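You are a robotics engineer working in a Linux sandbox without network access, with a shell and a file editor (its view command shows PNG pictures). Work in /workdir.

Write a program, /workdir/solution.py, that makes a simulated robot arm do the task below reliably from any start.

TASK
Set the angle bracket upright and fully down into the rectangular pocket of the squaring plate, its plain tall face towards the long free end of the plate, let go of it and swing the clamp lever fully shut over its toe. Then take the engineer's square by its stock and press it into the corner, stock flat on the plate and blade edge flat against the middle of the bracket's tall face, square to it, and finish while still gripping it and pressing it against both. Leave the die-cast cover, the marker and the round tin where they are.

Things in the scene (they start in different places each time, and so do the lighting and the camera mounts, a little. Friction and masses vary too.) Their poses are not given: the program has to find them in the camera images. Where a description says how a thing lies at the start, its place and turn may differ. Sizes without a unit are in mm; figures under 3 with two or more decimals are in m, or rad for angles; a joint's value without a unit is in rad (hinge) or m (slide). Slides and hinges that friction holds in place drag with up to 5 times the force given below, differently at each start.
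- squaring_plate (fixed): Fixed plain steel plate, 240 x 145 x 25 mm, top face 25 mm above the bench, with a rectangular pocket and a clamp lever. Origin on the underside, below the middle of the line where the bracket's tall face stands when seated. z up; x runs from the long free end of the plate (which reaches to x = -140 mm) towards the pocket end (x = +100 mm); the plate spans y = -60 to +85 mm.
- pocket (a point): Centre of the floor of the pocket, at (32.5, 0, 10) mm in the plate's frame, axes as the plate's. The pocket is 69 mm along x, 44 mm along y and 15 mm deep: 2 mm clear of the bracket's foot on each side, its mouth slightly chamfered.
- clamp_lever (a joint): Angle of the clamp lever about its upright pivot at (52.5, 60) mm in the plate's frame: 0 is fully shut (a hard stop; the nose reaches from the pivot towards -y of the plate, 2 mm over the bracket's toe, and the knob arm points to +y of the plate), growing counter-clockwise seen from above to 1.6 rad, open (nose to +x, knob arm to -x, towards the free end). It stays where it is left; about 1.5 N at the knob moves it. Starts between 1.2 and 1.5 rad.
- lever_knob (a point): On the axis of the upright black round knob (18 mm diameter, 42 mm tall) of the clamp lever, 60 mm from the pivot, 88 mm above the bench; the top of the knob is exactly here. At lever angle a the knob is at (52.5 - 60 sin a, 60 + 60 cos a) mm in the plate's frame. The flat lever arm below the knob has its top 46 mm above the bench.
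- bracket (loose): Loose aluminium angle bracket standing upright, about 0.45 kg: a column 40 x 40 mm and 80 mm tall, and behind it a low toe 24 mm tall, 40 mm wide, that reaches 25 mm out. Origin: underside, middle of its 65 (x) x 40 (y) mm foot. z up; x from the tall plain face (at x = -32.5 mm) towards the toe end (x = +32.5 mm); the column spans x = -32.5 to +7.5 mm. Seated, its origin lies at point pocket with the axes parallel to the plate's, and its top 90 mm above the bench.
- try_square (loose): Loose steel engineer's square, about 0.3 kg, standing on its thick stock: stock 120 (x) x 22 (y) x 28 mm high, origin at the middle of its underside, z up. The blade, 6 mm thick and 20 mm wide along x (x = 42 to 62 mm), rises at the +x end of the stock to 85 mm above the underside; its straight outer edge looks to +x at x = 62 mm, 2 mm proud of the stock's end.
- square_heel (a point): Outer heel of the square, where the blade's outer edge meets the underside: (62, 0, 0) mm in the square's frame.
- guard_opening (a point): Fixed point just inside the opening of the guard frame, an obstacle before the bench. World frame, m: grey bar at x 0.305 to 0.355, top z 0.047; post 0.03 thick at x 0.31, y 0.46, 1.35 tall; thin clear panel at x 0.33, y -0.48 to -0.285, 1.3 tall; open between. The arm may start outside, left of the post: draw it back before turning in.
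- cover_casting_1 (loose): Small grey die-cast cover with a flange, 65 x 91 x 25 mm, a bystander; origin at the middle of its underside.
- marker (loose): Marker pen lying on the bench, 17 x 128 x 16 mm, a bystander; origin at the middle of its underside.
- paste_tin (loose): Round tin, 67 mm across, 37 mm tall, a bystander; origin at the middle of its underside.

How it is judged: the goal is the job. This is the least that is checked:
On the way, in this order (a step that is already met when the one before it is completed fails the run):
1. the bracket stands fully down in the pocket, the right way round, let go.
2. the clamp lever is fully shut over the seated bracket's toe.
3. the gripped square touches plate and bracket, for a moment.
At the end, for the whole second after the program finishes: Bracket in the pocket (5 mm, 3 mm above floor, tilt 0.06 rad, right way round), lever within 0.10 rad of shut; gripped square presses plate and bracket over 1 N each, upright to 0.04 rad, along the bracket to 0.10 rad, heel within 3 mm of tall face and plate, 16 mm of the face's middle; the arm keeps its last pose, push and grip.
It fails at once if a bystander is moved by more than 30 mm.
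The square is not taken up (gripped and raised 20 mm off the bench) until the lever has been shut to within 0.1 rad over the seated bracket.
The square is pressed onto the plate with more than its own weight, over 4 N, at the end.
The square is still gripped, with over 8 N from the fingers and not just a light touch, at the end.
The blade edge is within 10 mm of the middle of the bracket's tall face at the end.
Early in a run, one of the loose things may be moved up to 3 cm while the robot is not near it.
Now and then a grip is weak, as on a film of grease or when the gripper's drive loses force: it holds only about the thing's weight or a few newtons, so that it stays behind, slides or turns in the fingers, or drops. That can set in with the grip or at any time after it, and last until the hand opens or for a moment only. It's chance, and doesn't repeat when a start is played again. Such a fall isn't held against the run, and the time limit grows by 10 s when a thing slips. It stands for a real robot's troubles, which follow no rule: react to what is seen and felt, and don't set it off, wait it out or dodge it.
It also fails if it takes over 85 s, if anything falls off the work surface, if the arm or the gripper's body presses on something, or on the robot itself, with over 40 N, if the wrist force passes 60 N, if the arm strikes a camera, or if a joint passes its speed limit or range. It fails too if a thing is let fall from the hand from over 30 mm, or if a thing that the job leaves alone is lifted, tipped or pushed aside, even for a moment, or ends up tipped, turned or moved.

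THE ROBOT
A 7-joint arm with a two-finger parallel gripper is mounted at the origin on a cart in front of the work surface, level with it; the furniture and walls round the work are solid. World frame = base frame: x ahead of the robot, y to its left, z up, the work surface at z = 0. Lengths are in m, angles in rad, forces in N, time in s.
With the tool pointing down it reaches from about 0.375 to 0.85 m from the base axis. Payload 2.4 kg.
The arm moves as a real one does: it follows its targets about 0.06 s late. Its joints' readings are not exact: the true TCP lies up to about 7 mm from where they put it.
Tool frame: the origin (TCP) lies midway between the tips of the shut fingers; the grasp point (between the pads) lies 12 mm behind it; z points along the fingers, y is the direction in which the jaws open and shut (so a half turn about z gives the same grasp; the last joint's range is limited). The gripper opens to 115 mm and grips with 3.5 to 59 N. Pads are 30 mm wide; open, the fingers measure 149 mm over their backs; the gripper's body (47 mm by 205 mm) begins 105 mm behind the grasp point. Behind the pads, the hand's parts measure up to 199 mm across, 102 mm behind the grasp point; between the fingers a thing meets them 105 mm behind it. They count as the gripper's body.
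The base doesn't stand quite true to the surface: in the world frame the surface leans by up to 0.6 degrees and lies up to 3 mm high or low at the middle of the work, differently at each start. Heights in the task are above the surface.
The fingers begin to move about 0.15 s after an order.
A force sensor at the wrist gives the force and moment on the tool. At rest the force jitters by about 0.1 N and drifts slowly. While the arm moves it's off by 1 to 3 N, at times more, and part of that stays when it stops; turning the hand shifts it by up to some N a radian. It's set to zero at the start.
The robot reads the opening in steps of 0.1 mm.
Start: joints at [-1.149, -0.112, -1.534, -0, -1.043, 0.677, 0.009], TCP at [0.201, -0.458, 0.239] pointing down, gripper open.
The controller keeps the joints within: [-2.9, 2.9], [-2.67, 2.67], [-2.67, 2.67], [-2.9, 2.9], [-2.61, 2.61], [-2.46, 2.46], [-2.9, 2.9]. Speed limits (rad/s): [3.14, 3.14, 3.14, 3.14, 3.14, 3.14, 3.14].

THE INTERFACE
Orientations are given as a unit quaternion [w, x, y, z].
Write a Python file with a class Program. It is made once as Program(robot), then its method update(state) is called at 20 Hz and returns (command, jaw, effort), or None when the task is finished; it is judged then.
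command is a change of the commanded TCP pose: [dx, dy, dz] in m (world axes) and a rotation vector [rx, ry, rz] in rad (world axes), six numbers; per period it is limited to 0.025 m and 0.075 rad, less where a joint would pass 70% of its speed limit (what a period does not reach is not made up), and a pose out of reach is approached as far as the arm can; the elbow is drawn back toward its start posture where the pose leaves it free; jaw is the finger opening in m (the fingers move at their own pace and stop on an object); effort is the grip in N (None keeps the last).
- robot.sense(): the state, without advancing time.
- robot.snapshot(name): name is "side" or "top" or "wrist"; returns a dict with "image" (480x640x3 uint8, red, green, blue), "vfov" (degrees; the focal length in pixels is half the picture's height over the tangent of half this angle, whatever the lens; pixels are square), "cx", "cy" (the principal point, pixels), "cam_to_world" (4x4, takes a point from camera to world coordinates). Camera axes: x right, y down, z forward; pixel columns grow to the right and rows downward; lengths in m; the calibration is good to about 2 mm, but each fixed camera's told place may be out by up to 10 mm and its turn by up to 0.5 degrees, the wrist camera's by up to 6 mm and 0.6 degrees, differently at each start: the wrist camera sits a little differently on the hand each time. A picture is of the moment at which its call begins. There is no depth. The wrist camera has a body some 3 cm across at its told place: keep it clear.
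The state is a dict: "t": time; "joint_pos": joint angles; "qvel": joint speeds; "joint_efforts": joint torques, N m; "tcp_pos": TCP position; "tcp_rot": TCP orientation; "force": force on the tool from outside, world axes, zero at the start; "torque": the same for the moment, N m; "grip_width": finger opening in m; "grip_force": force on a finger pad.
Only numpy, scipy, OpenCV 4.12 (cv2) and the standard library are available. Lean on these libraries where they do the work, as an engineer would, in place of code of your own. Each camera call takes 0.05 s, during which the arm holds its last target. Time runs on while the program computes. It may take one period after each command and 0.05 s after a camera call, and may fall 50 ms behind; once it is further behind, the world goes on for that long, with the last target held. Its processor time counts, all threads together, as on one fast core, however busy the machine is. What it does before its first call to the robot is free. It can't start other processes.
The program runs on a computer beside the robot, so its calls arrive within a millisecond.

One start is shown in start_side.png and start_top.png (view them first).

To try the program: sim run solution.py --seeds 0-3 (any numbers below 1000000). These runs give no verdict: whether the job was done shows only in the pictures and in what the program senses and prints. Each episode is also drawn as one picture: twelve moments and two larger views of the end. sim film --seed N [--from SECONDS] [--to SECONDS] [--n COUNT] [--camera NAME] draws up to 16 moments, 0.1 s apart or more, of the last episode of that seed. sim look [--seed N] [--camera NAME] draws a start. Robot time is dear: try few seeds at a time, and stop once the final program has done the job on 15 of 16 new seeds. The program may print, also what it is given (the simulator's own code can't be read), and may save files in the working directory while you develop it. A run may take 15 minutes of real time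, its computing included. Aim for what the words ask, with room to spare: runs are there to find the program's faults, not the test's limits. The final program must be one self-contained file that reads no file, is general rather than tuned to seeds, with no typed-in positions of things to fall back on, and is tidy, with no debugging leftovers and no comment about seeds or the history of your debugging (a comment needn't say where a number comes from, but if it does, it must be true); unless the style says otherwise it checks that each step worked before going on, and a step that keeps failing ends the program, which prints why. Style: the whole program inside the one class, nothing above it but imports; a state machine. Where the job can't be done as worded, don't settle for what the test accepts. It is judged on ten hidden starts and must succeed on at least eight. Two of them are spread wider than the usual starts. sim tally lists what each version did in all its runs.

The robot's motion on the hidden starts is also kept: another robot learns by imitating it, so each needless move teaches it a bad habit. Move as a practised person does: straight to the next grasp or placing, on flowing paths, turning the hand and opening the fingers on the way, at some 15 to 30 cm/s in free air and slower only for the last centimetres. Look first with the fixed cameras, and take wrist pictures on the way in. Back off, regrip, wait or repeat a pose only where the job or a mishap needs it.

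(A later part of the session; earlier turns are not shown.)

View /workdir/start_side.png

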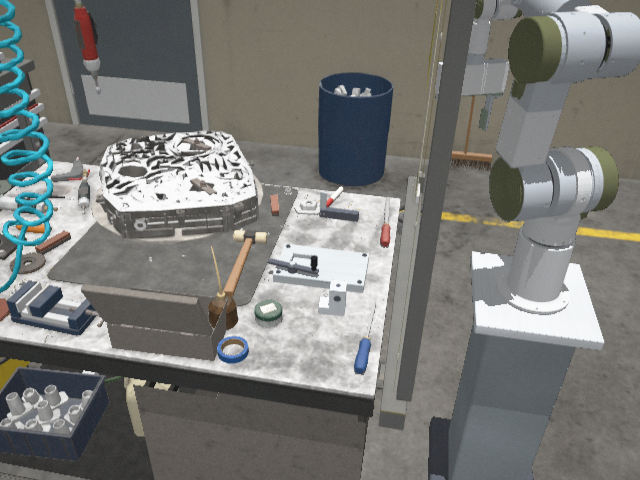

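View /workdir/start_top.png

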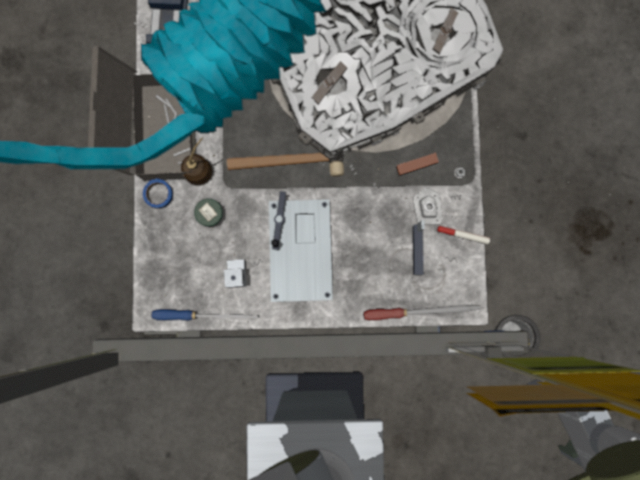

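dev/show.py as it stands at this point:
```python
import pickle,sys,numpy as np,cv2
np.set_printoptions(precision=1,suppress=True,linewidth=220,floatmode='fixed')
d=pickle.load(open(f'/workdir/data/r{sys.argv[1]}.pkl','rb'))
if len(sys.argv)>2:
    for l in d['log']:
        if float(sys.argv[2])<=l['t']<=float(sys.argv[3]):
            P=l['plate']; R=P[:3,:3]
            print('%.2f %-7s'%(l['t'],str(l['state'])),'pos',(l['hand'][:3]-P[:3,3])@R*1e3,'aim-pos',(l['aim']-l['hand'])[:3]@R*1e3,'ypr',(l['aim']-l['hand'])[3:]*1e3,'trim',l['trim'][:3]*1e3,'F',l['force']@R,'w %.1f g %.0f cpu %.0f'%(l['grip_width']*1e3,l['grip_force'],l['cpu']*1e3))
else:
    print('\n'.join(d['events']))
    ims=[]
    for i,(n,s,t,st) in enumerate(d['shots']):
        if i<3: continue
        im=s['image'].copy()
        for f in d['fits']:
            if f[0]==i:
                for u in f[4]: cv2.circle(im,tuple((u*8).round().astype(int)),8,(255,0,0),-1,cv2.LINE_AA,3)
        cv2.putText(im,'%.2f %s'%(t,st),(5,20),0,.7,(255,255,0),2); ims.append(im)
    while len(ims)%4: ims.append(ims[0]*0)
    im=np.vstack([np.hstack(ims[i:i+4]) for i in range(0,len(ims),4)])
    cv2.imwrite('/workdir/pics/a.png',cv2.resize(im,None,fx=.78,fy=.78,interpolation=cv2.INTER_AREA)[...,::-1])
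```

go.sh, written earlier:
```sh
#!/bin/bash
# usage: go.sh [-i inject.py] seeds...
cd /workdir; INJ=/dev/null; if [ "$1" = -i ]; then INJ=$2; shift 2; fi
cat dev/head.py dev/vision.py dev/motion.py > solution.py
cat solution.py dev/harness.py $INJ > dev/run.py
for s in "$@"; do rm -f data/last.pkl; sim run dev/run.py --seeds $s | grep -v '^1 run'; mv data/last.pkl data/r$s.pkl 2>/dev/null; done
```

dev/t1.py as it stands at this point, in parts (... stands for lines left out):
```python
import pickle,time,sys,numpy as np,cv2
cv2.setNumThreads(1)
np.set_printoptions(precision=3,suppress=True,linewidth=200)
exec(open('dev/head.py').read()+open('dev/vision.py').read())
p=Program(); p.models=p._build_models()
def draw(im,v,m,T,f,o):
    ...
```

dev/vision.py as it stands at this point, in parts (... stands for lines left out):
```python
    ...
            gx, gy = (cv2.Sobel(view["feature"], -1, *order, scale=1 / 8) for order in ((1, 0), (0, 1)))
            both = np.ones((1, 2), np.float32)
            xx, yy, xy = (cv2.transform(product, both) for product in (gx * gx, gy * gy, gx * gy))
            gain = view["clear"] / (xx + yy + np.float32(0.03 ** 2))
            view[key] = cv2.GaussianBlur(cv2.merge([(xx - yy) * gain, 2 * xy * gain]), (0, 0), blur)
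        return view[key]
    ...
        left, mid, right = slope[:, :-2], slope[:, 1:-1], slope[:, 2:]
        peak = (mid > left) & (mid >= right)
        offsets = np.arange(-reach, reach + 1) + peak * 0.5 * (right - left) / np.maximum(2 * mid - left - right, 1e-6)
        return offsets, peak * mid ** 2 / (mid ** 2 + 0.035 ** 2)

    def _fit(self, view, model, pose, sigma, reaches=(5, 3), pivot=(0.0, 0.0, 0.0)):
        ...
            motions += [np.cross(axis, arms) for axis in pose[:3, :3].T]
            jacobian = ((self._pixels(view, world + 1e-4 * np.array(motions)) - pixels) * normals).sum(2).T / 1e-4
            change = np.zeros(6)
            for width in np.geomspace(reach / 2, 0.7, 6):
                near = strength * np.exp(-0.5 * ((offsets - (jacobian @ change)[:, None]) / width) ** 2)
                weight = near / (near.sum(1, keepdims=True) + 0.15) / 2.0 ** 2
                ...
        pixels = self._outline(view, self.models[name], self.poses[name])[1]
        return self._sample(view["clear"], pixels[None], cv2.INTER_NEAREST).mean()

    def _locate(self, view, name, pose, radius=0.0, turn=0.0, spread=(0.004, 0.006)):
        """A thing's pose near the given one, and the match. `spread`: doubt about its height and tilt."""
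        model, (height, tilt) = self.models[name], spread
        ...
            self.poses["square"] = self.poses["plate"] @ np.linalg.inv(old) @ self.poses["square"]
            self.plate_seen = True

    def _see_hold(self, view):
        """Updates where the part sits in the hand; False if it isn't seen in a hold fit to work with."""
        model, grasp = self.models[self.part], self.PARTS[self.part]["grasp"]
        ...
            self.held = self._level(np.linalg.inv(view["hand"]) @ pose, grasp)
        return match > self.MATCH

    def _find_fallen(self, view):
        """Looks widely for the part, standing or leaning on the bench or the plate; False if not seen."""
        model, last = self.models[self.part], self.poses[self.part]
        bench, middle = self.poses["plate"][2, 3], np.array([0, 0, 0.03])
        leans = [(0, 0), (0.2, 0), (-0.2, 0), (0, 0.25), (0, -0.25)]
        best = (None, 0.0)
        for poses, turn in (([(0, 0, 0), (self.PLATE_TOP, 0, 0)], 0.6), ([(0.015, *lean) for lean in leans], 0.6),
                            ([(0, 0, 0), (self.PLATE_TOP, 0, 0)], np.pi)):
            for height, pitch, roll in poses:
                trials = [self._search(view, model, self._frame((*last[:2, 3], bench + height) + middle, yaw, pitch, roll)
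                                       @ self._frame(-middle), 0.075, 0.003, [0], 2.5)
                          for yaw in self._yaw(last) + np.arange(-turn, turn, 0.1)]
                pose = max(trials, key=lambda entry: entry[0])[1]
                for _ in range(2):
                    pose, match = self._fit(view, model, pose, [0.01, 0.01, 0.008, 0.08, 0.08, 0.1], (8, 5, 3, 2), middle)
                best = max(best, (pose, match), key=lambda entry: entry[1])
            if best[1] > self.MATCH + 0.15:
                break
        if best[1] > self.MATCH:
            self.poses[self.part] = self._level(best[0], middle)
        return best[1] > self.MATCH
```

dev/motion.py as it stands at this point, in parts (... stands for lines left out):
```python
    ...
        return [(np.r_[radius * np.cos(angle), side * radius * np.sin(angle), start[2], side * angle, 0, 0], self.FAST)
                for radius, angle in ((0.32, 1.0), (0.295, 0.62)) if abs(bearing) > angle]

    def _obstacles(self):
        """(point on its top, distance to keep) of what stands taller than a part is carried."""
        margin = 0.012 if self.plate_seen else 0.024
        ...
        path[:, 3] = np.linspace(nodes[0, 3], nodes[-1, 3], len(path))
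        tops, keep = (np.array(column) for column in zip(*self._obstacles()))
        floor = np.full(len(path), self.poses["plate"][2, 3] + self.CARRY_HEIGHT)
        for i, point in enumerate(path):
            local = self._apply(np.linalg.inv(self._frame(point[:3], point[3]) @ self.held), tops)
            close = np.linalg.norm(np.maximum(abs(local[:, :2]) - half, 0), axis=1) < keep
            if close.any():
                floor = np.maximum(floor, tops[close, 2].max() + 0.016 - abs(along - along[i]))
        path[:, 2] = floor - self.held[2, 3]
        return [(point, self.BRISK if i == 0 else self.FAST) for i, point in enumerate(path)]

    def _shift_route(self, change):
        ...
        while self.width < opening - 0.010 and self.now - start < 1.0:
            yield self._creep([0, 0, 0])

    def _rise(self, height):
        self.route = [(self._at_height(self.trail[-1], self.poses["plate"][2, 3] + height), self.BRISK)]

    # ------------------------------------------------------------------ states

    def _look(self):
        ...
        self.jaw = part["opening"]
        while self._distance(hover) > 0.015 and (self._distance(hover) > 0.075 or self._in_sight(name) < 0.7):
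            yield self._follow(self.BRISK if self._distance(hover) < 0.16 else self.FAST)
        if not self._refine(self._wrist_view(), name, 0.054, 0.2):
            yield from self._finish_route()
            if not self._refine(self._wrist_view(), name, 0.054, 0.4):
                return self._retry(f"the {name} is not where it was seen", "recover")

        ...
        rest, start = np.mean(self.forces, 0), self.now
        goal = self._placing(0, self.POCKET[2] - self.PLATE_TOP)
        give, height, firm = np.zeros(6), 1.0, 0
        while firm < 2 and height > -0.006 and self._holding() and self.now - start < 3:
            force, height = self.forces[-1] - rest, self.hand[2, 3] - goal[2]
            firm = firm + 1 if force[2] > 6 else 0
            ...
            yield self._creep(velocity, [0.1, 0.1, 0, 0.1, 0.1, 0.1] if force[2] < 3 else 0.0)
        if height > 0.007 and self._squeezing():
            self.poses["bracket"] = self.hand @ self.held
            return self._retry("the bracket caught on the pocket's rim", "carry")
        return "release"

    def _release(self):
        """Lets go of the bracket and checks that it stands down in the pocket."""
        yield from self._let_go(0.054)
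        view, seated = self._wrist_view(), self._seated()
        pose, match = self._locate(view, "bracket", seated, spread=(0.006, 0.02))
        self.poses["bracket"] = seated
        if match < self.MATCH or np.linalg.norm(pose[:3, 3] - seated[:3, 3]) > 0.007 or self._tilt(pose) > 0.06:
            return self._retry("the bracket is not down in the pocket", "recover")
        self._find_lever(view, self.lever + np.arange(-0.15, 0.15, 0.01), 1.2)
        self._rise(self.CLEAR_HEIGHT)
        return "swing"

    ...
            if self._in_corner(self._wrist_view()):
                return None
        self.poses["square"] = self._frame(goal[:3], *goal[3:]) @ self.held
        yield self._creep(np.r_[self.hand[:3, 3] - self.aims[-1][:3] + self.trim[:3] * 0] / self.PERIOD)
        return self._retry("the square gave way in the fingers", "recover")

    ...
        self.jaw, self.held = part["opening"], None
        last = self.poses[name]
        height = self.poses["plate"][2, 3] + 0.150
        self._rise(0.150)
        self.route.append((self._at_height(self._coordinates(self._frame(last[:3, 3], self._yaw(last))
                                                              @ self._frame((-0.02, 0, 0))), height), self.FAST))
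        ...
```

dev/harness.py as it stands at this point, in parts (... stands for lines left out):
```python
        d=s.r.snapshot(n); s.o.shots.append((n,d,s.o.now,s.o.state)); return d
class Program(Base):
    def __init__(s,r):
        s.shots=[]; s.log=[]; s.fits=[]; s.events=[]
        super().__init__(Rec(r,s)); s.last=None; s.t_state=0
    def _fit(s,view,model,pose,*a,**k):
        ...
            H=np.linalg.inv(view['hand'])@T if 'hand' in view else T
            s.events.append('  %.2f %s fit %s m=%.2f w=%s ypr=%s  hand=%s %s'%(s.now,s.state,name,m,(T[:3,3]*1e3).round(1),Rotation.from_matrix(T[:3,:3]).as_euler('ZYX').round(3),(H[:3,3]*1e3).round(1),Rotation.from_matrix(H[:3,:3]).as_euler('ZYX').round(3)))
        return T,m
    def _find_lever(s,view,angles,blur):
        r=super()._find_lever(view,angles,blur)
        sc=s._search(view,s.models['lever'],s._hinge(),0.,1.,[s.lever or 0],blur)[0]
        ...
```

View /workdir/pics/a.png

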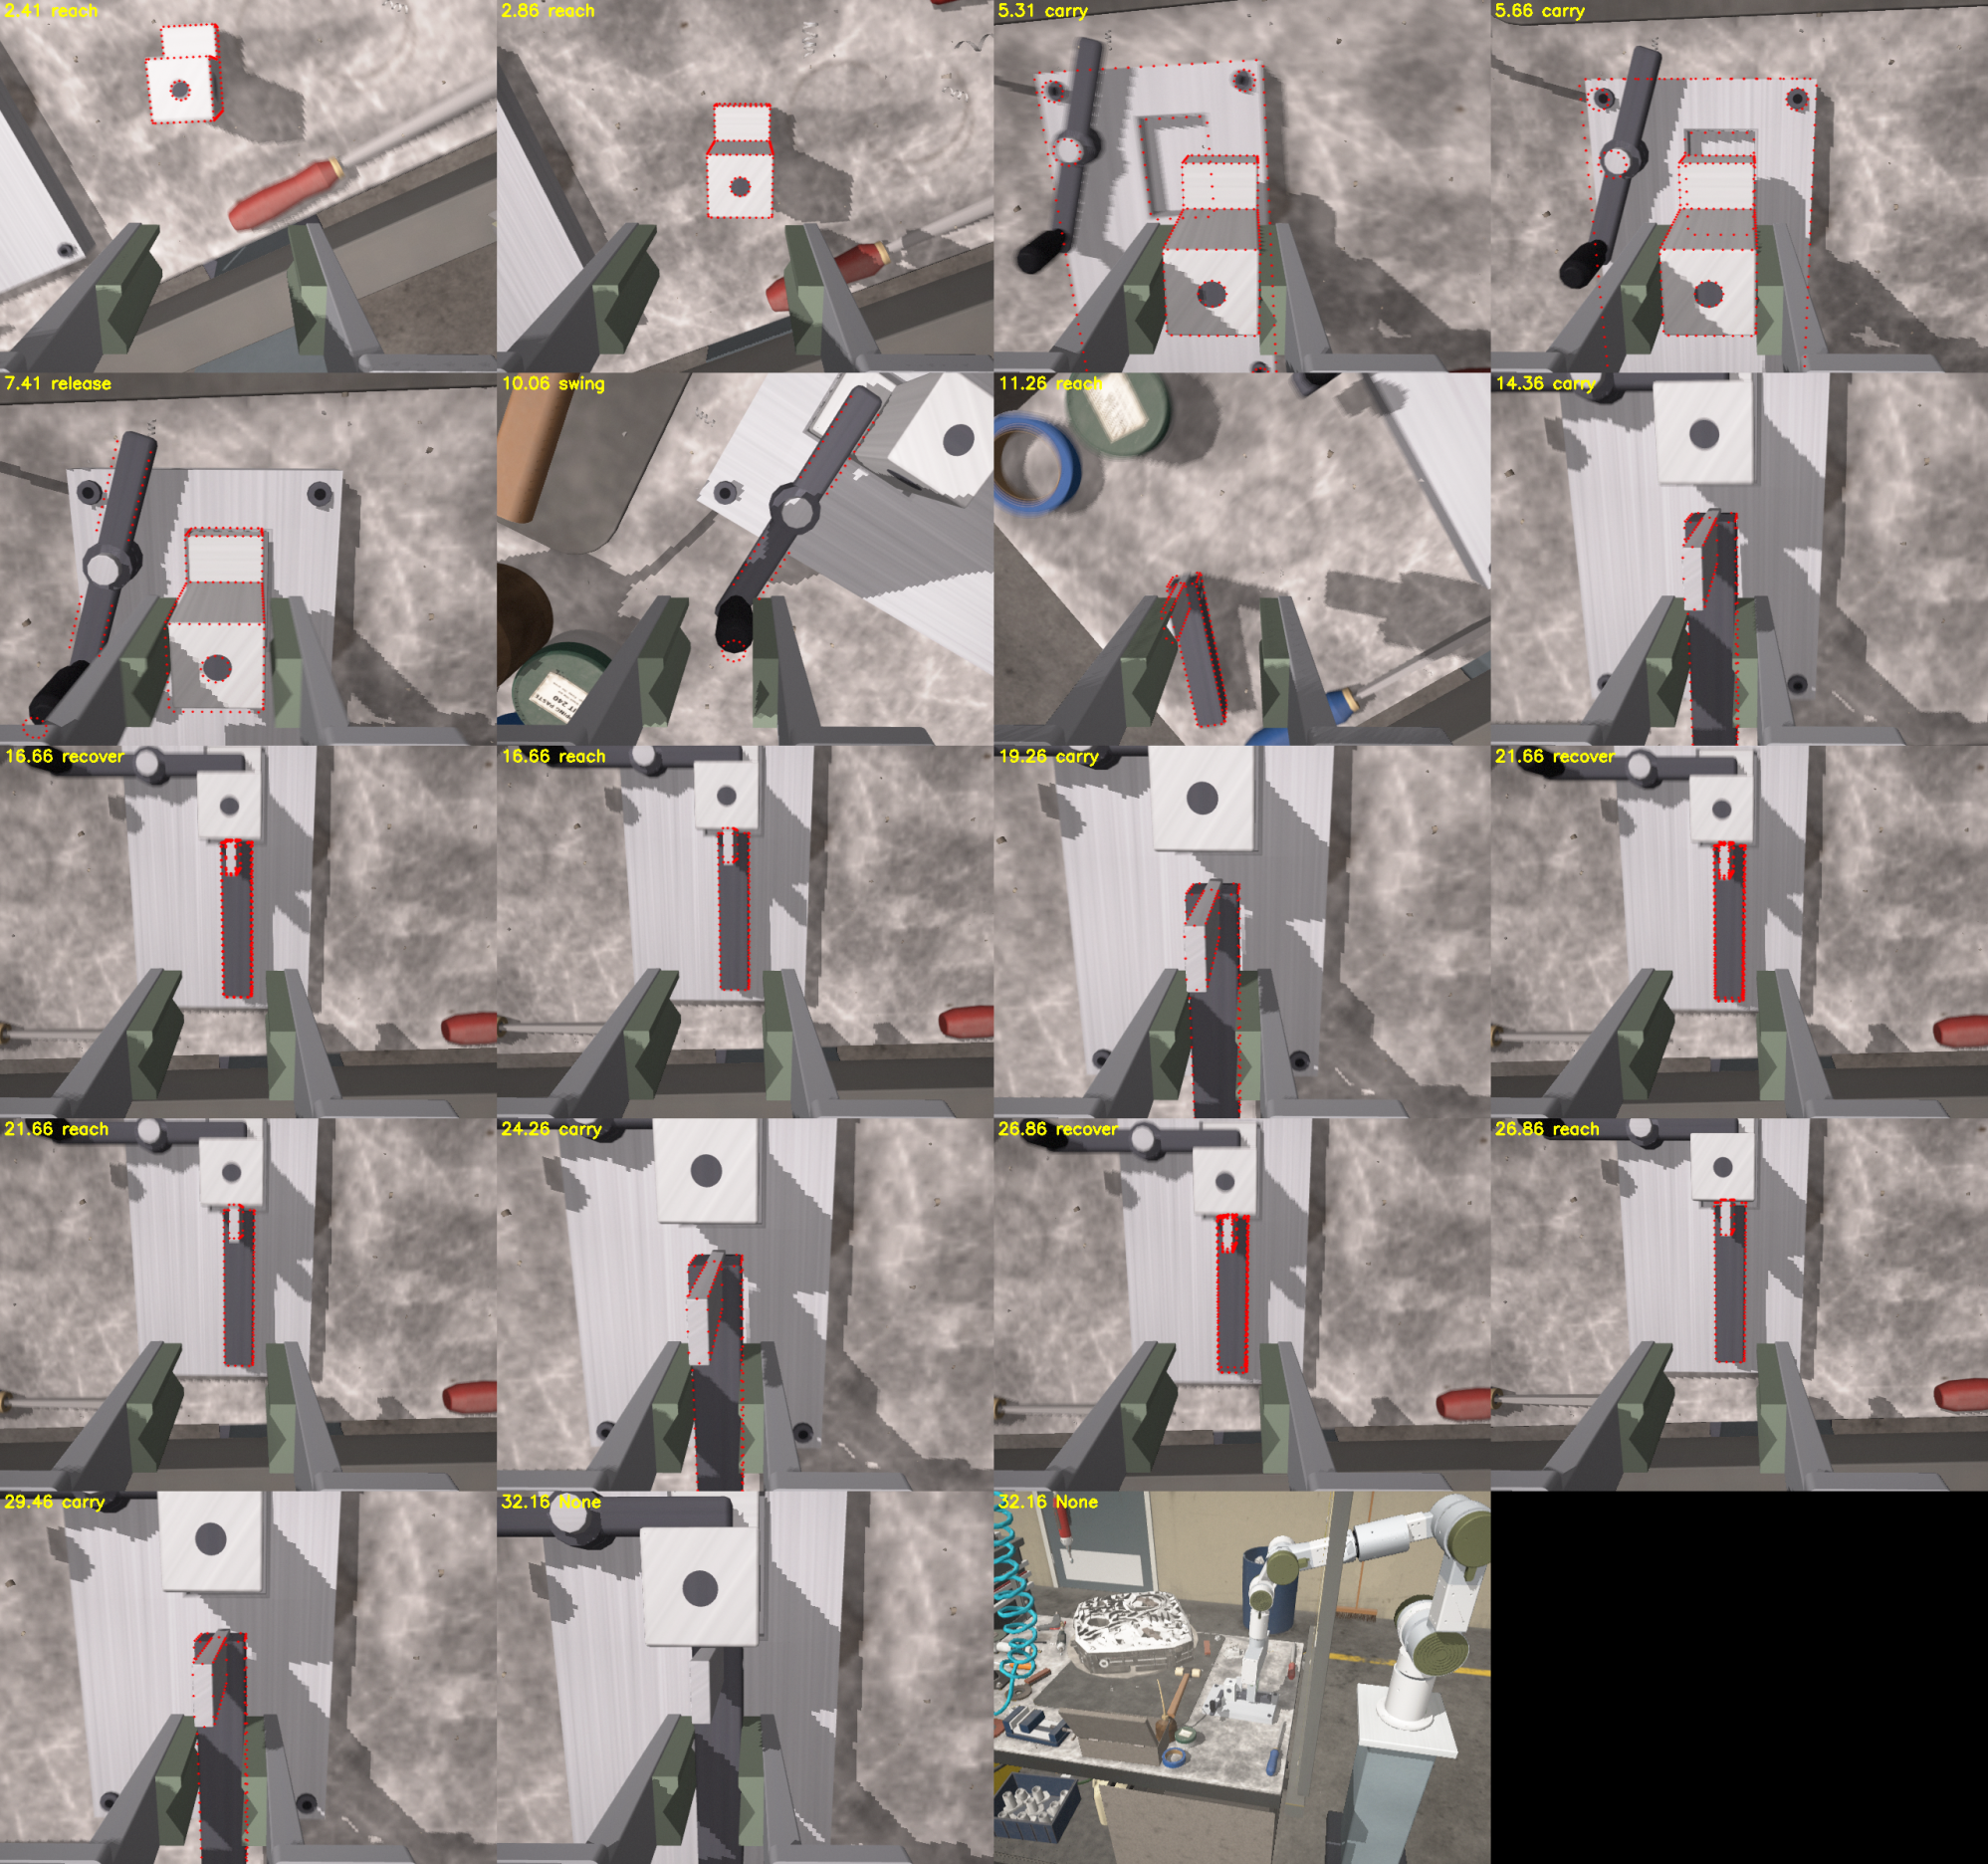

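```bash
cd /workdir; python3 - <<'E'
s=open('dev/vision.py').read()
s=s.replace("np.float32(0.03 ** 2)","np.float32(0.022 ** 2)").replace("mid ** 2 + 0.035 ** 2","mid ** 2 + 0.02 ** 2")
s=s.replace("np.geomspace(reach / 2, 0.7, 6)","np.geomspace(reach / 2, 0.9, 6)")
a=s.index("    def _locate"); b=s.index("    def _see_hold")
s=s[:a]+'''    def _locate(self, view, name, pose, radius=0.0, turn=0.0, heights=(0.0,), tilt=0.006):
        """A thing's pose within `radius` and `turn` of the given one, at one of `heights` from it, and the match."""
        model, fits = self.models[name], []
        if radius:
            pose = self._search(view, model, pose, radius, 0.003, np.arange(-turn, turn + 0.01, 0.05), 2.5)[1]
        ray = self._apply(pose, model["points"].mean(0)) - view["camera"][:3, 3]
        for height in heights:
            start = self._frame(ray * height / ray[2]) @ pose
            start = self._search(view, model, start, 0.004, 0.001, (-0.025, 0, 0.025), 1.2)[1]
            fits.append(self._fit(view, model, start, [0.01, 0.01, 0.003, tilt, tilt, 0.05], (4, 3, 2)))
        return max(fits, key=lambda entry: entry[1])

    def _see_part(self, view, turn):
        """Updates the part's pose from a wrist picture; False if it isn't seen near its old one."""
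        old = self.poses[self.part]
        heights = (0.0,) if self.plate_seen else (-0.010, -0.005, 0.0, 0.005, 0.010)
        pose, match = self._locate(view, self.part, old, 0.054, turn, heights)
        if match > self.MATCH:
            self.poses[self.part] = self._level(pose)
            if self.poses["plate"][2, 3] == old[2, 3]:  # the first close look tells how high the bench lies
                self.poses["plate"][2, 3] = self.poses["square"][2, 3] = pose[2, 3]
        return match > self.MATCH

    def _see_plate(self, view):
        """Updates the plate's pose from a wrist picture in which the held bracket hides some of it."""
        view = self._masked(view, view["hand"] @ self.held, self.models["bracket"]["solids"])
        pose, match = self._locate(view, "plate", self.poses["plate"], 0.0 if self.plate_seen else 0.030,
                                   heights=(-0.004, 0.0, 0.004))
        if match > self.MATCH:
            self._move_plate(self._level(pose))
            self.plate_seen = True

    def _move_plate(self, pose):
        """Corrects the plate's pose, and the square's with it: it was found relative to the plate."""
        self.poses["square"] = pose @ np.linalg.inv(self.poses["plate"]) @ self.poses["square"]
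        self.poses["plate"] = pose

'''+s[b:]
s=s.replace('''        model, last = self.models[self.part], self.poses[self.part]''','''        model, last = self.models[self.part], self.poses[self.part]''')
a=s.index("    def _find_fallen")
s=s[:a]+'''    def _find_fallen(self, view):
        """Looks widely for the part, standing or leaning on the bench or the plate; False if not seen."""
        model, last = self.models[self.part], self.poses[self.part]
        bench, middle = self.poses["plate"][2, 3], np.array([0, 0, 0.03])
        standing = [(height, 0, 0) for height in (0, self.POCKET[2], self.PLATE_TOP)]
        leaning = [(0.016, *lean) for lean in ((0.2, 0), (-0.2, 0), (0, 0.25), (0, -0.25))]
        best = (None, 0.0)
        for rests, turn, play, handicap in ((standing, 0.6, 0.002, 0), (leaning, 0.6, 0.02, 0.08),
                                            (standing, np.pi, 0.002, 0.04)):
            for height, pitch, roll in rests:
                centre = middle + (*last[:2, 3], bench + height)
                trials = [self._search(view, model, self._frame(centre, yaw, pitch, roll) @ self._frame(-middle),
                                       0.075, 0.003, [0], 2.5) for yaw in self._yaw(last) + np.arange(-turn, turn, 0.1)]
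                pose = max(trials, key=lambda entry: entry[0])[1]
                pose, match = self._fit(view, model, pose, [0.01, 0.01, min(play, 0.008), 4 * play, 4 * play, 0.1],
                                        (8, 6, 5, 4, 3, 2), middle)
                best = max(best, (pose, match - handicap), key=lambda entry: entry[1])
            if best[1] > self.MATCH + 0.15:
                break
        if best[1] > self.MATCH:
            self.poses[self.part] = self._level(best[0], middle)
        return best[1] > self.MATCH

'''
open('dev/vision.py','w').write(s)
s=open('dev/motion.py').read()
s=s.replace("self._refine(self._wrist_view(), name, 0.054, 0.2)","self._see_part(self._wrist_view(), 0.2)").replace("self._refine(self._wrist_view(), name, 0.054, 0.4)","self._see_part(self._wrist_view(), 0.4)")
s=s.replace('seated, spread=(0.006, 0.02))','seated, tilt=0.02)')
s=s.replace('''        for i, point in enumerate(path):
            local = self._apply(np.linalg.inv(self._frame(point[:3], point[3]) @ self.held), tops)
            close = np.linalg.norm(np.maximum(abs(local[:, :2]) - half, 0), axis=1) < keep
            if close.any():''','''        local = np.array([self._apply(np.linalg.inv(self._frame(point[:3], point[3]) @ self.held), tops)
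                          for point in path])
        gaps = np.linalg.norm(np.maximum(abs(local[..., :2]) - half, 0), axis=2)
        for i, close in enumerate(gaps < np.minimum(keep, gaps[0] - 0.002)):
            if close.any():''')
s=s.replace('''        return [(point, self.BRISK if i == 0 else self.FAST) for i, point in enumerate(path)]''','''        return self._lift(path[0, 2]) + [(point, self.FAST) for point in path[1:]]''')
s=s.replace('''    def _rise(self, height):
        self.route = [(self._at_height(self.trail[-1], self.poses["plate"][2, 3] + height), self.BRISK)]

''','')
s=s.replace('''    def _obstacles(self):''','''    def _lift(self, z):
        """Route straight up to height z, easing off gently."""
        start = self.trail[-1]
        return [(self._at_height(start, min(start[2] + 0.010, z)), self.SLOW), (self._at_height(start, z), self.BRISK)]

    def _obstacles(self):''')
s=s.replace("self._rise(self.CLEAR_HEIGHT)",'self.route = self._lift(self.poses["plate"][2, 3] + self.CLEAR_HEIGHT)').replace("self._rise(0.150)","self.route = self._lift(height)")
s=s.replace("height > -0.006 and","height > -0.008 and")
s=s.replace('''            return self._retry("the bracket caught on the pocket's rim", "carry")
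''','''            return self._retry("the bracket caught on the pocket's rim", "carry")
        if firm and abs(height) < 0.004:  # touch tells the plate's height better than sight
            self._move_plate(self._frame((0, 0, height)) @ self.poses["plate"])
''')
s=s.replace("np.r_[self.hand[:3, 3] - self.aims[-1][:3] + self.trim[:3] * 0] / self.PERIOD","(self.hand[:3, 3] - self.aims[-1][:3]) / 2 / self.PERIOD")
open('dev/motion.py','w').write(s)
s=open('dev/harness.py').read()
a=s.index("    def _fit"); b=s.index("    def _find_lever")
s=s[:a]+'''    def note(s,view,name,T,m,tag,pose):
        px=s._outline(view,s.models[name],T)[1]
        s.fits.append((len(s.shots)-1,name,T,m,px,{k:view[k] for k in ('camera','hand','clear')},pose))
        H=np.linalg.inv(view['hand'])@T
        s.events.append('  %.2f %s %s %s m=%.2f w=%s ypr=%s  hand=%s %s'%(s.now,s.state,tag,name,m,(T[:3,3]*1e3).round(1),Rotation.from_matrix(T[:3,:3]).as_euler('ZYX').round(3),(H[:3,3]*1e3).round(1),Rotation.from_matrix(H[:3,:3]).as_euler('ZYX').round(3)))
    def _fit(s,*a,**k):
        r=super()._fit(*a,**k); s.ms.append(r[1]); return r
    def _calibrate_wrist(s):
        super()._calibrate_wrist(); s.events.append('  pads m=%.2f'%s.ms[-1])
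    def _locate(s,view,name,pose,*a,**k):
        T,m=super()._locate(view,name,pose,*a,**k); s.note(view,name,T,m,'loc',pose); s.events[-1]+=' moved %s'%((T-pose)[:3,3]*1e3).round(1); return T,m
    def _see_hold(s,view):
        s.ms=[]; h=view['hand']@s.held; r=super()._see_hold(view); s.note(view,s.part,view['hand']@s.held,max(s.ms),'hold',h); return r
    def _find_fallen(s,view):
        s.ms=[]; h=s.poses[s.part]; r=super()._find_fallen(view); s.note(view,s.part,s.poses[s.part],max(s.ms),'fallen',h); s.events[-1]+=str(np.round(s.ms,2)); return r
'''+s[b:]
s=s.replace("s.shots=[];","s.ms=[]; s.shots=[];")
open('dev/harness.py','w').write(s)
E
dev/go.sh 11 0 15; for s in 11 0 15; do python3 dev/show.py $s; done
```

View /workdir/pics/a.png

```text
seed 11: ran (18.7 s, 0.15 s of it while the program computed)
  peaks (forces smoothed over 0.04 s; joint_speed as a share of its limit): {'wrist_N': 19.93, 'joint_speed': 0.42}
  printed:
    6.2 s: the bracket caught on the pocket's rim, trying again
seed 11 drawn, picture: /workdir/pics/film_23_11.png
seed 0: ran (32.6 s, 0.3 s of it while the program computed)
  peaks (forces smoothed over 0.04 s; joint_speed as a share of its limit): {'wrist_N': 18.24, 'joint_speed': 0.44}
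  printed:
    16.3 s: the square gave way in the fingers, trying again
    21.0 s: the square gave way in the fingers, trying again
    25.5 s: the square gave way in the fingers, trying again
    Stopped at 30.1 s: the square gave way in the fingers, 4 times
seed 0 drawn, picture: /workdir/pics/film_24_0.png
seed 15: ran (32.1 s, 0.3 s of it while the program computed)
  peaks (forces smoothed over 0.04 s; joint_speed as a share of its limit): {'wrist_N': 17.96, 'joint_speed': 0.44}
  printed:
    16.0 s: the square gave way in the fingers, trying again
    20.6 s: the square gave way in the fingers, trying again
    25.0 s: the square gave way in the fingers, trying again
    Stopped at 29.6 s: the square gave way in the fingers, 4 times
seed 15 drawn, picture: /workdir/pics/film_25_15.png
  0.00 lever 1.300 score 0.71
  pads m=0.92
0.00 -> reach
  2.40 reach loc bracket m=0.50 w=[ 518.3 -147.6   -9.3] ypr=[-0.409 -0.    -0.001]  hand=[  87.    38.8 -160.3] [ 0.119 -0.001  0.001] moved [ 13.3 -19.7  -9.3]
3.40 -> grip
3.80 -> carry
  5.10 carry hold bracket m=0.81 w=[577.2  22.5  56. ] ypr=[-0.098 -0.004  0.001]  hand=[  8.   -0.  -44.8] [0.003 0.    0.   ]
  5.10 carry loc plate m=0.47 w=[565.4  56.2  -2. ] ypr=[-0.034 -0.002 -0.002]  hand=[  -7.4   32.3 -102.8] [ 0.067  0.002 -0.002] moved [ 7.3 -1.1 -2. ]
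  5.50 carry hold bracket m=0.77 w=[598.8  55.7  46.9] ypr=[-0.033 -0.005  0.001]  hand=[  8.1   0.  -44.7] [0.005 0.    0.   ]
  5.50 carry loc plate m=0.71 w=[565.5  57.8  -7.4] ypr=[-0.037  0.003 -0.002]  hand=[-25.6   0.7 -98.8] [ 0.001  0.008 -0.003] moved [ 0.1  1.5 -5.4]
5.80 -> seat
6.20 -> carry
  6.55 carry hold bracket m=0.75 w=[593.6  55.7  18.3] ypr=[-0.038  0.007 -0.002]  hand=[  7.9   0.1 -45.4] [0.004 0.    0.   ]
  6.55 carry loc plate m=0.51 w=[566.2  57.5  -6.8] ypr=[-0.032  0.001 -0.001]  hand=[-19.4   0.8 -70.7] [ 0.01  -0.007  0.001] moved [ 0.7 -0.3  0.6]
6.90 -> seat
7.85 -> release
  8.10 release loc bracket m=0.68 w=[599.2  57.    1.2] ypr=[-0.033  0.008 -0.008]  hand=[  6.4  -0.4 -43.3] [ 0.002  0.013 -0.009] moved [0.5 0.5 0.6]
  8.10 lever 1.250 score 0.30
8.10 -> swing
  10.80 lever 0.000 score 0.64
11.25 -> reach
  12.00 reach loc square m=0.83 w=[505.9 354.6 -13.4] ypr=[-0.453  0.001 -0.002]  hand=[ -74.1   26.1 -118.1] [ 0.166  0.004 -0.005] moved [ 1.3  2.8 -3.9]
13.00 -> grip
13.40 -> carry
  15.15 carry hold square m=0.82 w=[495.   59.5  43.2] ypr=[-0.037 -0.006  0.001]  hand=[-2.9  0.2 -9.6] [0.003 0.    0.   ]
15.35 -> press
  16.20 press hold square m=0.51 w=[505.7  59.5  16.2] ypr=[-0.028  0.009 -0.   ]  hand=[-2.3  0.1 -8.2] [0.004 0.    0.   ]
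16.20 -> None
  0.00 lever 1.420 score 0.57
  pads m=0.94
0.00 -> reach
  3.63 reach loc bracket m=0.90 w=[566.6 345.6  -5.7] ypr=[0.716 0.002 0.004]  hand=[  77.1   39.1 -137.7] [ 0.095 -0.003  0.003] moved [-6.3  8.7 -5.7]
4.53 -> grip
4.93 -> carry
  6.73 carry hold bracket m=0.77 w=[633.7  48.6 110.6] ypr=[ 0.283 -0.002  0.001]  hand=[ 12.2   0.1 -39.1] [0.004 0.    0.   ]
  6.73 carry loc plate m=0.78 w=[598.8   1.8  -2.3] ypr=[ 0.231  0.002 -0.   ]  hand=[ -34.4  -35.4 -151.9] [-0.048  0.004 -0.002] moved [-12.1   0.3  -2.3]
  7.28 carry hold bracket m=0.78 w=[631.2   9.7  44.6] ypr=[ 0.231 -0.001  0.001]  hand=[ 12.3   0.  -38.9] [0.005 0.    0.   ]
  7.28 carry loc plate m=0.66 w=[ 5.984e+02  3.000e-01 -6.000e-01] ypr=[0.228 0.006 0.001]  hand=[-21.8  -1.8 -84. ] [0.002 0.008 0.001] moved [-0.4 -1.5  1.7]
7.48 -> seat
8.48 -> release
  8.73 release loc bracket m=0.80 w=[630.2   7.4   6.6] ypr=[0.226 0.008 0.005]  hand=[ 10.7   0.4 -37.6] [0.003 0.011 0.006] moved [ 0.1 -0.3  0.2]
  8.73 lever 1.390 score 0.31
8.73 -> swing
  11.38 lever 0.000 score 0.56
11.78 -> reach
  12.73 reach loc square m=0.83 w=[ 606.8 -128.3   -4.3] ypr=[-0.328  0.006  0.002]  hand=[  20.4  -63.3 -114. ] [0.145 0.012 0.   ] moved [ 0.5  4.9 -0.7]
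13.68 -> grip
14.08 -> carry
  15.28 carry hold square m=0.70 w=[527.9 -18.9  46.6] ypr=[ 0.221 -0.006 -0.002]  hand=[ -4.   0. -11.] [-0.  0.  0.]
15.48 -> press
  16.23 press hold square m=0.68 w=[528.9 -15.4  25.4] ypr=[0.241 0.195 0.002]  hand=[-15.6  -0.5  -7.1] [ 0.013  0.183 -0.   ]
16.33 -> recover
  17.68 recover fallen square m=0.82 w=[542.9 -11.1  22.1] ypr=[0.227 0.    0.   ]  hand=[  23.8    1.1 -129.7] [-0.013  0.012  0.002][0.6  0.64 0.82]
  17.68 reach loc square m=0.83 w=[542.8 -11.   22.6] ypr=[0.227 0.003 0.005]  hand=[  31.4    1.2 -129.2] [-0.015  0.014  0.008] moved [-0.1  0.1  0.4]
17.68 -> reach
18.84 -> grip
19.24 -> carry
  19.84 carry hold square m=0.61 w=[525.7 -15.   41.5] ypr=[ 0.227 -0.004 -0.001]  hand=[ -3.8   0.1 -11.1] [-0.004  0.     0.   ]
20.04 -> press
  20.89 press hold square m=0.68 w=[528.4 -17.9  25.4] ypr=[ 0.24  0.21 -0.  ]  hand=[-18.5  -0.5  -6.2] [0.011 0.199 0.   ]
20.99 -> recover
  22.39 recover fallen square m=0.71 w=[547.1 -12.7  21. ] ypr=[0.231 0.    0.   ]  hand=[  34.7   -0.5 -131. ] [-0.01   0.009 -0.001][0.54 0.51 0.71]
  22.39 reach loc square m=0.71 w=[538.1 -14.6  20.2] ypr=[0.231 0.001 0.003]  hand=[  30.1   -0.2 -131.8] [-0.012  0.01   0.002] moved [-8.9 -1.9 -0.8]
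22.39 -> reach
23.49 -> grip
23.89 -> carry
  24.49 carry hold square m=0.72 w=[530.6 -14.5  44.1] ypr=[ 0.231 -0.006 -0.002]  hand=[-1.1  0.  -9.1] [-0.001  0.     0.   ]
24.69 -> press
  25.44 press hold square m=0.73 w=[531.  -17.9  25.8] ypr=[0.236 0.177 0.001]  hand=[-11.2  -0.5  -3.9] [0.011 0.167 0.001]
25.54 -> recover
  26.89 recover fallen square m=0.83 w=[543.4 -14.1  22.1] ypr=[0.229 0.    0.   ]  hand=[  21.    -3.6 -129.5] [-0.015  0.013  0.001][0.59 0.65 0.83]
  26.89 reach loc square m=0.83 w=[542.7 -14.1  21.5] ypr=[0.232 0.002 0.   ]  hand=[  28.4   -3.8 -130. ] [-0.014  0.014  0.   ] moved [-0.6 -0.1 -0.6]
26.89 -> reach
28.05 -> grip
28.45 -> carry
  29.05 carry hold square m=0.72 w=[525.  -15.7  43.9] ypr=[ 0.232 -0.004 -0.002]  hand=[-5.   0.  -9.1] [-0.  0.  0.]
29.25 -> press
  30.05 press hold square m=0.67 w=[528.2 -17.5  23.8] ypr=[ 0.239  0.206 -0.   ]  hand=[-17.6  -0.4  -6.5] [ 0.012  0.194 -0.   ]
30.15 -> None
  0.00 lever 1.520 score 0.60
  pads m=0.91
0.00 -> reach
  3.17 reach loc bracket m=0.48 w=[543.1 167.5  -4.5] ypr=[-0.099  0.009  0.006]  hand=[  39.7   36.1 -142.2] [0.084 0.006 0.006] moved [-15.3 -29.2  -4.5]
3.92 -> grip
4.32 -> carry
  5.57 carry hold bracket m=0.84 w=[616.5  42.6 104.1] ypr=[ 0.145 -0.001 -0.   ]  hand=[ 11.9  -0.  -45.2] [0.005 0.    0.   ]
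  5.57 carry loc plate m=0.48 w=[594.    1.7  -1.2] ypr=[0.195 0.002 0.001]  hand=[ -16.3  -37.3 -150.4] [0.055 0.003 0.001] moved [-6.5 -5.5 -1.2]
  6.22 carry hold bracket m=0.85 w=[623.9   8.8  46. ] ypr=[0.199 0.004 0.001]  hand=[ 11.8   0.  -45.3] [0.008 0.    0.   ]
  6.22 carry loc plate m=0.75 w=[593.9   2.6  -7.4] ypr=[0.189 0.002 0.   ]  hand=[-18.6  -0.4 -98.8] [-0.002 -0.001 -0.001] moved [-0.1  0.9 -6.2]
6.52 -> seat
7.47 -> release
  7.72 release loc bracket m=0.77 w=[626.2   7.7   1.3] ypr=[0.188 0.014 0.006]  hand=[ 11.   -0.1 -43.5] [0.008 0.016 0.007] moved [ 0.4 -1.  -0.2]
  7.72 lever 1.490 score 0.41
7.72 -> swing
  10.32 lever 0.000 score 0.63
10.72 -> reach
  12.07 reach loc square m=0.61 w=[ 553.6 -241.6   -9.6] ypr=[-0.352  0.002  0.002]  hand=[  18.7  -72.  -115.5] [0.089 0.009 0.001] moved [ 6.1 -4.9 -1.2]
13.07 -> grip
13.47 -> carry
  14.97 carry hold square m=0.74 w=[520.6 -13.1  40.1] ypr=[ 0.185 -0.003 -0.002]  hand=[ -4.6   0.3 -12.6] [-0.  0. -0.]
15.17 -> press
  15.92 press hold square m=0.65 w=[525.9 -10.1  18.9] ypr=[0.204 0.161 0.002]  hand=[-13.6  -0.2  -8.9] [0.015 0.151 0.   ]
16.02 -> recover
  17.37 recover fallen square m=0.74 w=[536.2  -7.9  16.5] ypr=[0.186 0.    0.   ]  hand=[  20.6   -0.3 -130.5] [-0.016  0.012  0.001][0.55 0.59 0.74]
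  17.37 reach loc square m=0.74 w=[537.9  -7.6  16.3] ypr=[0.186 0.    0.007]  hand=[  28.4   -0.2 -130.2] [-0.018  0.013  0.009] moved [ 1.8  0.3 -0.2]
17.37 -> reach
18.53 -> grip
18.93 -> carry
  19.53 carry hold square m=0.75 w=[518.9  -9.2  37.3] ypr=[ 0.19  -0.005  0.   ]  hand=[ -5.9   0.4 -11. ] [-0.002  0.     0.   ]
19.78 -> press
  20.53 press hold square m=0.69 w=[525.3 -13.   17.9] ypr=[ 0.202  0.177 -0.003]  hand=[-16.1  -0.2  -7.4] [ 0.015  0.165 -0.002]
20.63 -> recover
  22.03 recover fallen square m=0.80 w=[535.8 -10.5  15.6] ypr=[0.193 0.    0.   ]  hand=[  24.4   -3.9 -131.6] [-0.016  0.009 -0.001][0.42 0.63 0.8 ]
  22.03 reach loc square m=0.79 w=[536.2 -10.4  15.5] ypr=[0.192 0.002 0.004]  hand=[  28.6   -3.8 -131.6] [-0.017  0.011  0.003] moved [ 0.4  0.1 -0.1]
22.03 -> reach
23.13 -> grip
23.53 -> carry
  24.13 carry hold square m=0.75 w=[521.6 -10.6  39.6] ypr=[ 0.192 -0.005 -0.001]  hand=[-4.3  0.2 -9.4] [-0.  0. -0.]
24.33 -> press
25.03 -> recover
  26.38 recover fallen square m=0.68 w=[532.8  -8.5  16. ] ypr=[0.19 0.   0.  ]  hand=[   8.4    1.  -130.9] [ 0.002  0.005 -0.   ][0.53 0.59 0.68]
  26.38 reach loc square m=0.73 w=[538.6  -7.5  17.4] ypr=[ 0.188 -0.006  0.006]  hand=[  20.8    0.8 -128.8] [-0.    -0.001  0.006] moved [5.8 1.  1.4]
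26.38 -> reach
27.50 -> grip
27.90 -> carry
  28.50 carry hold square m=0.51 w=[521.4  -9.4  36.8] ypr=[ 0.19  -0.003 -0.001]  hand=[ -3.9   0.3 -12.2] [-0.002  0.     0.   ]
28.70 -> press
  29.55 press hold square m=0.50 w=[526.4 -12.9  17.7] ypr=[ 0.202  0.153 -0.002]  hand=[-16.7  -0.2  -9.6] [ 0.015  0.142 -0.   ]
29.65 -> None
```

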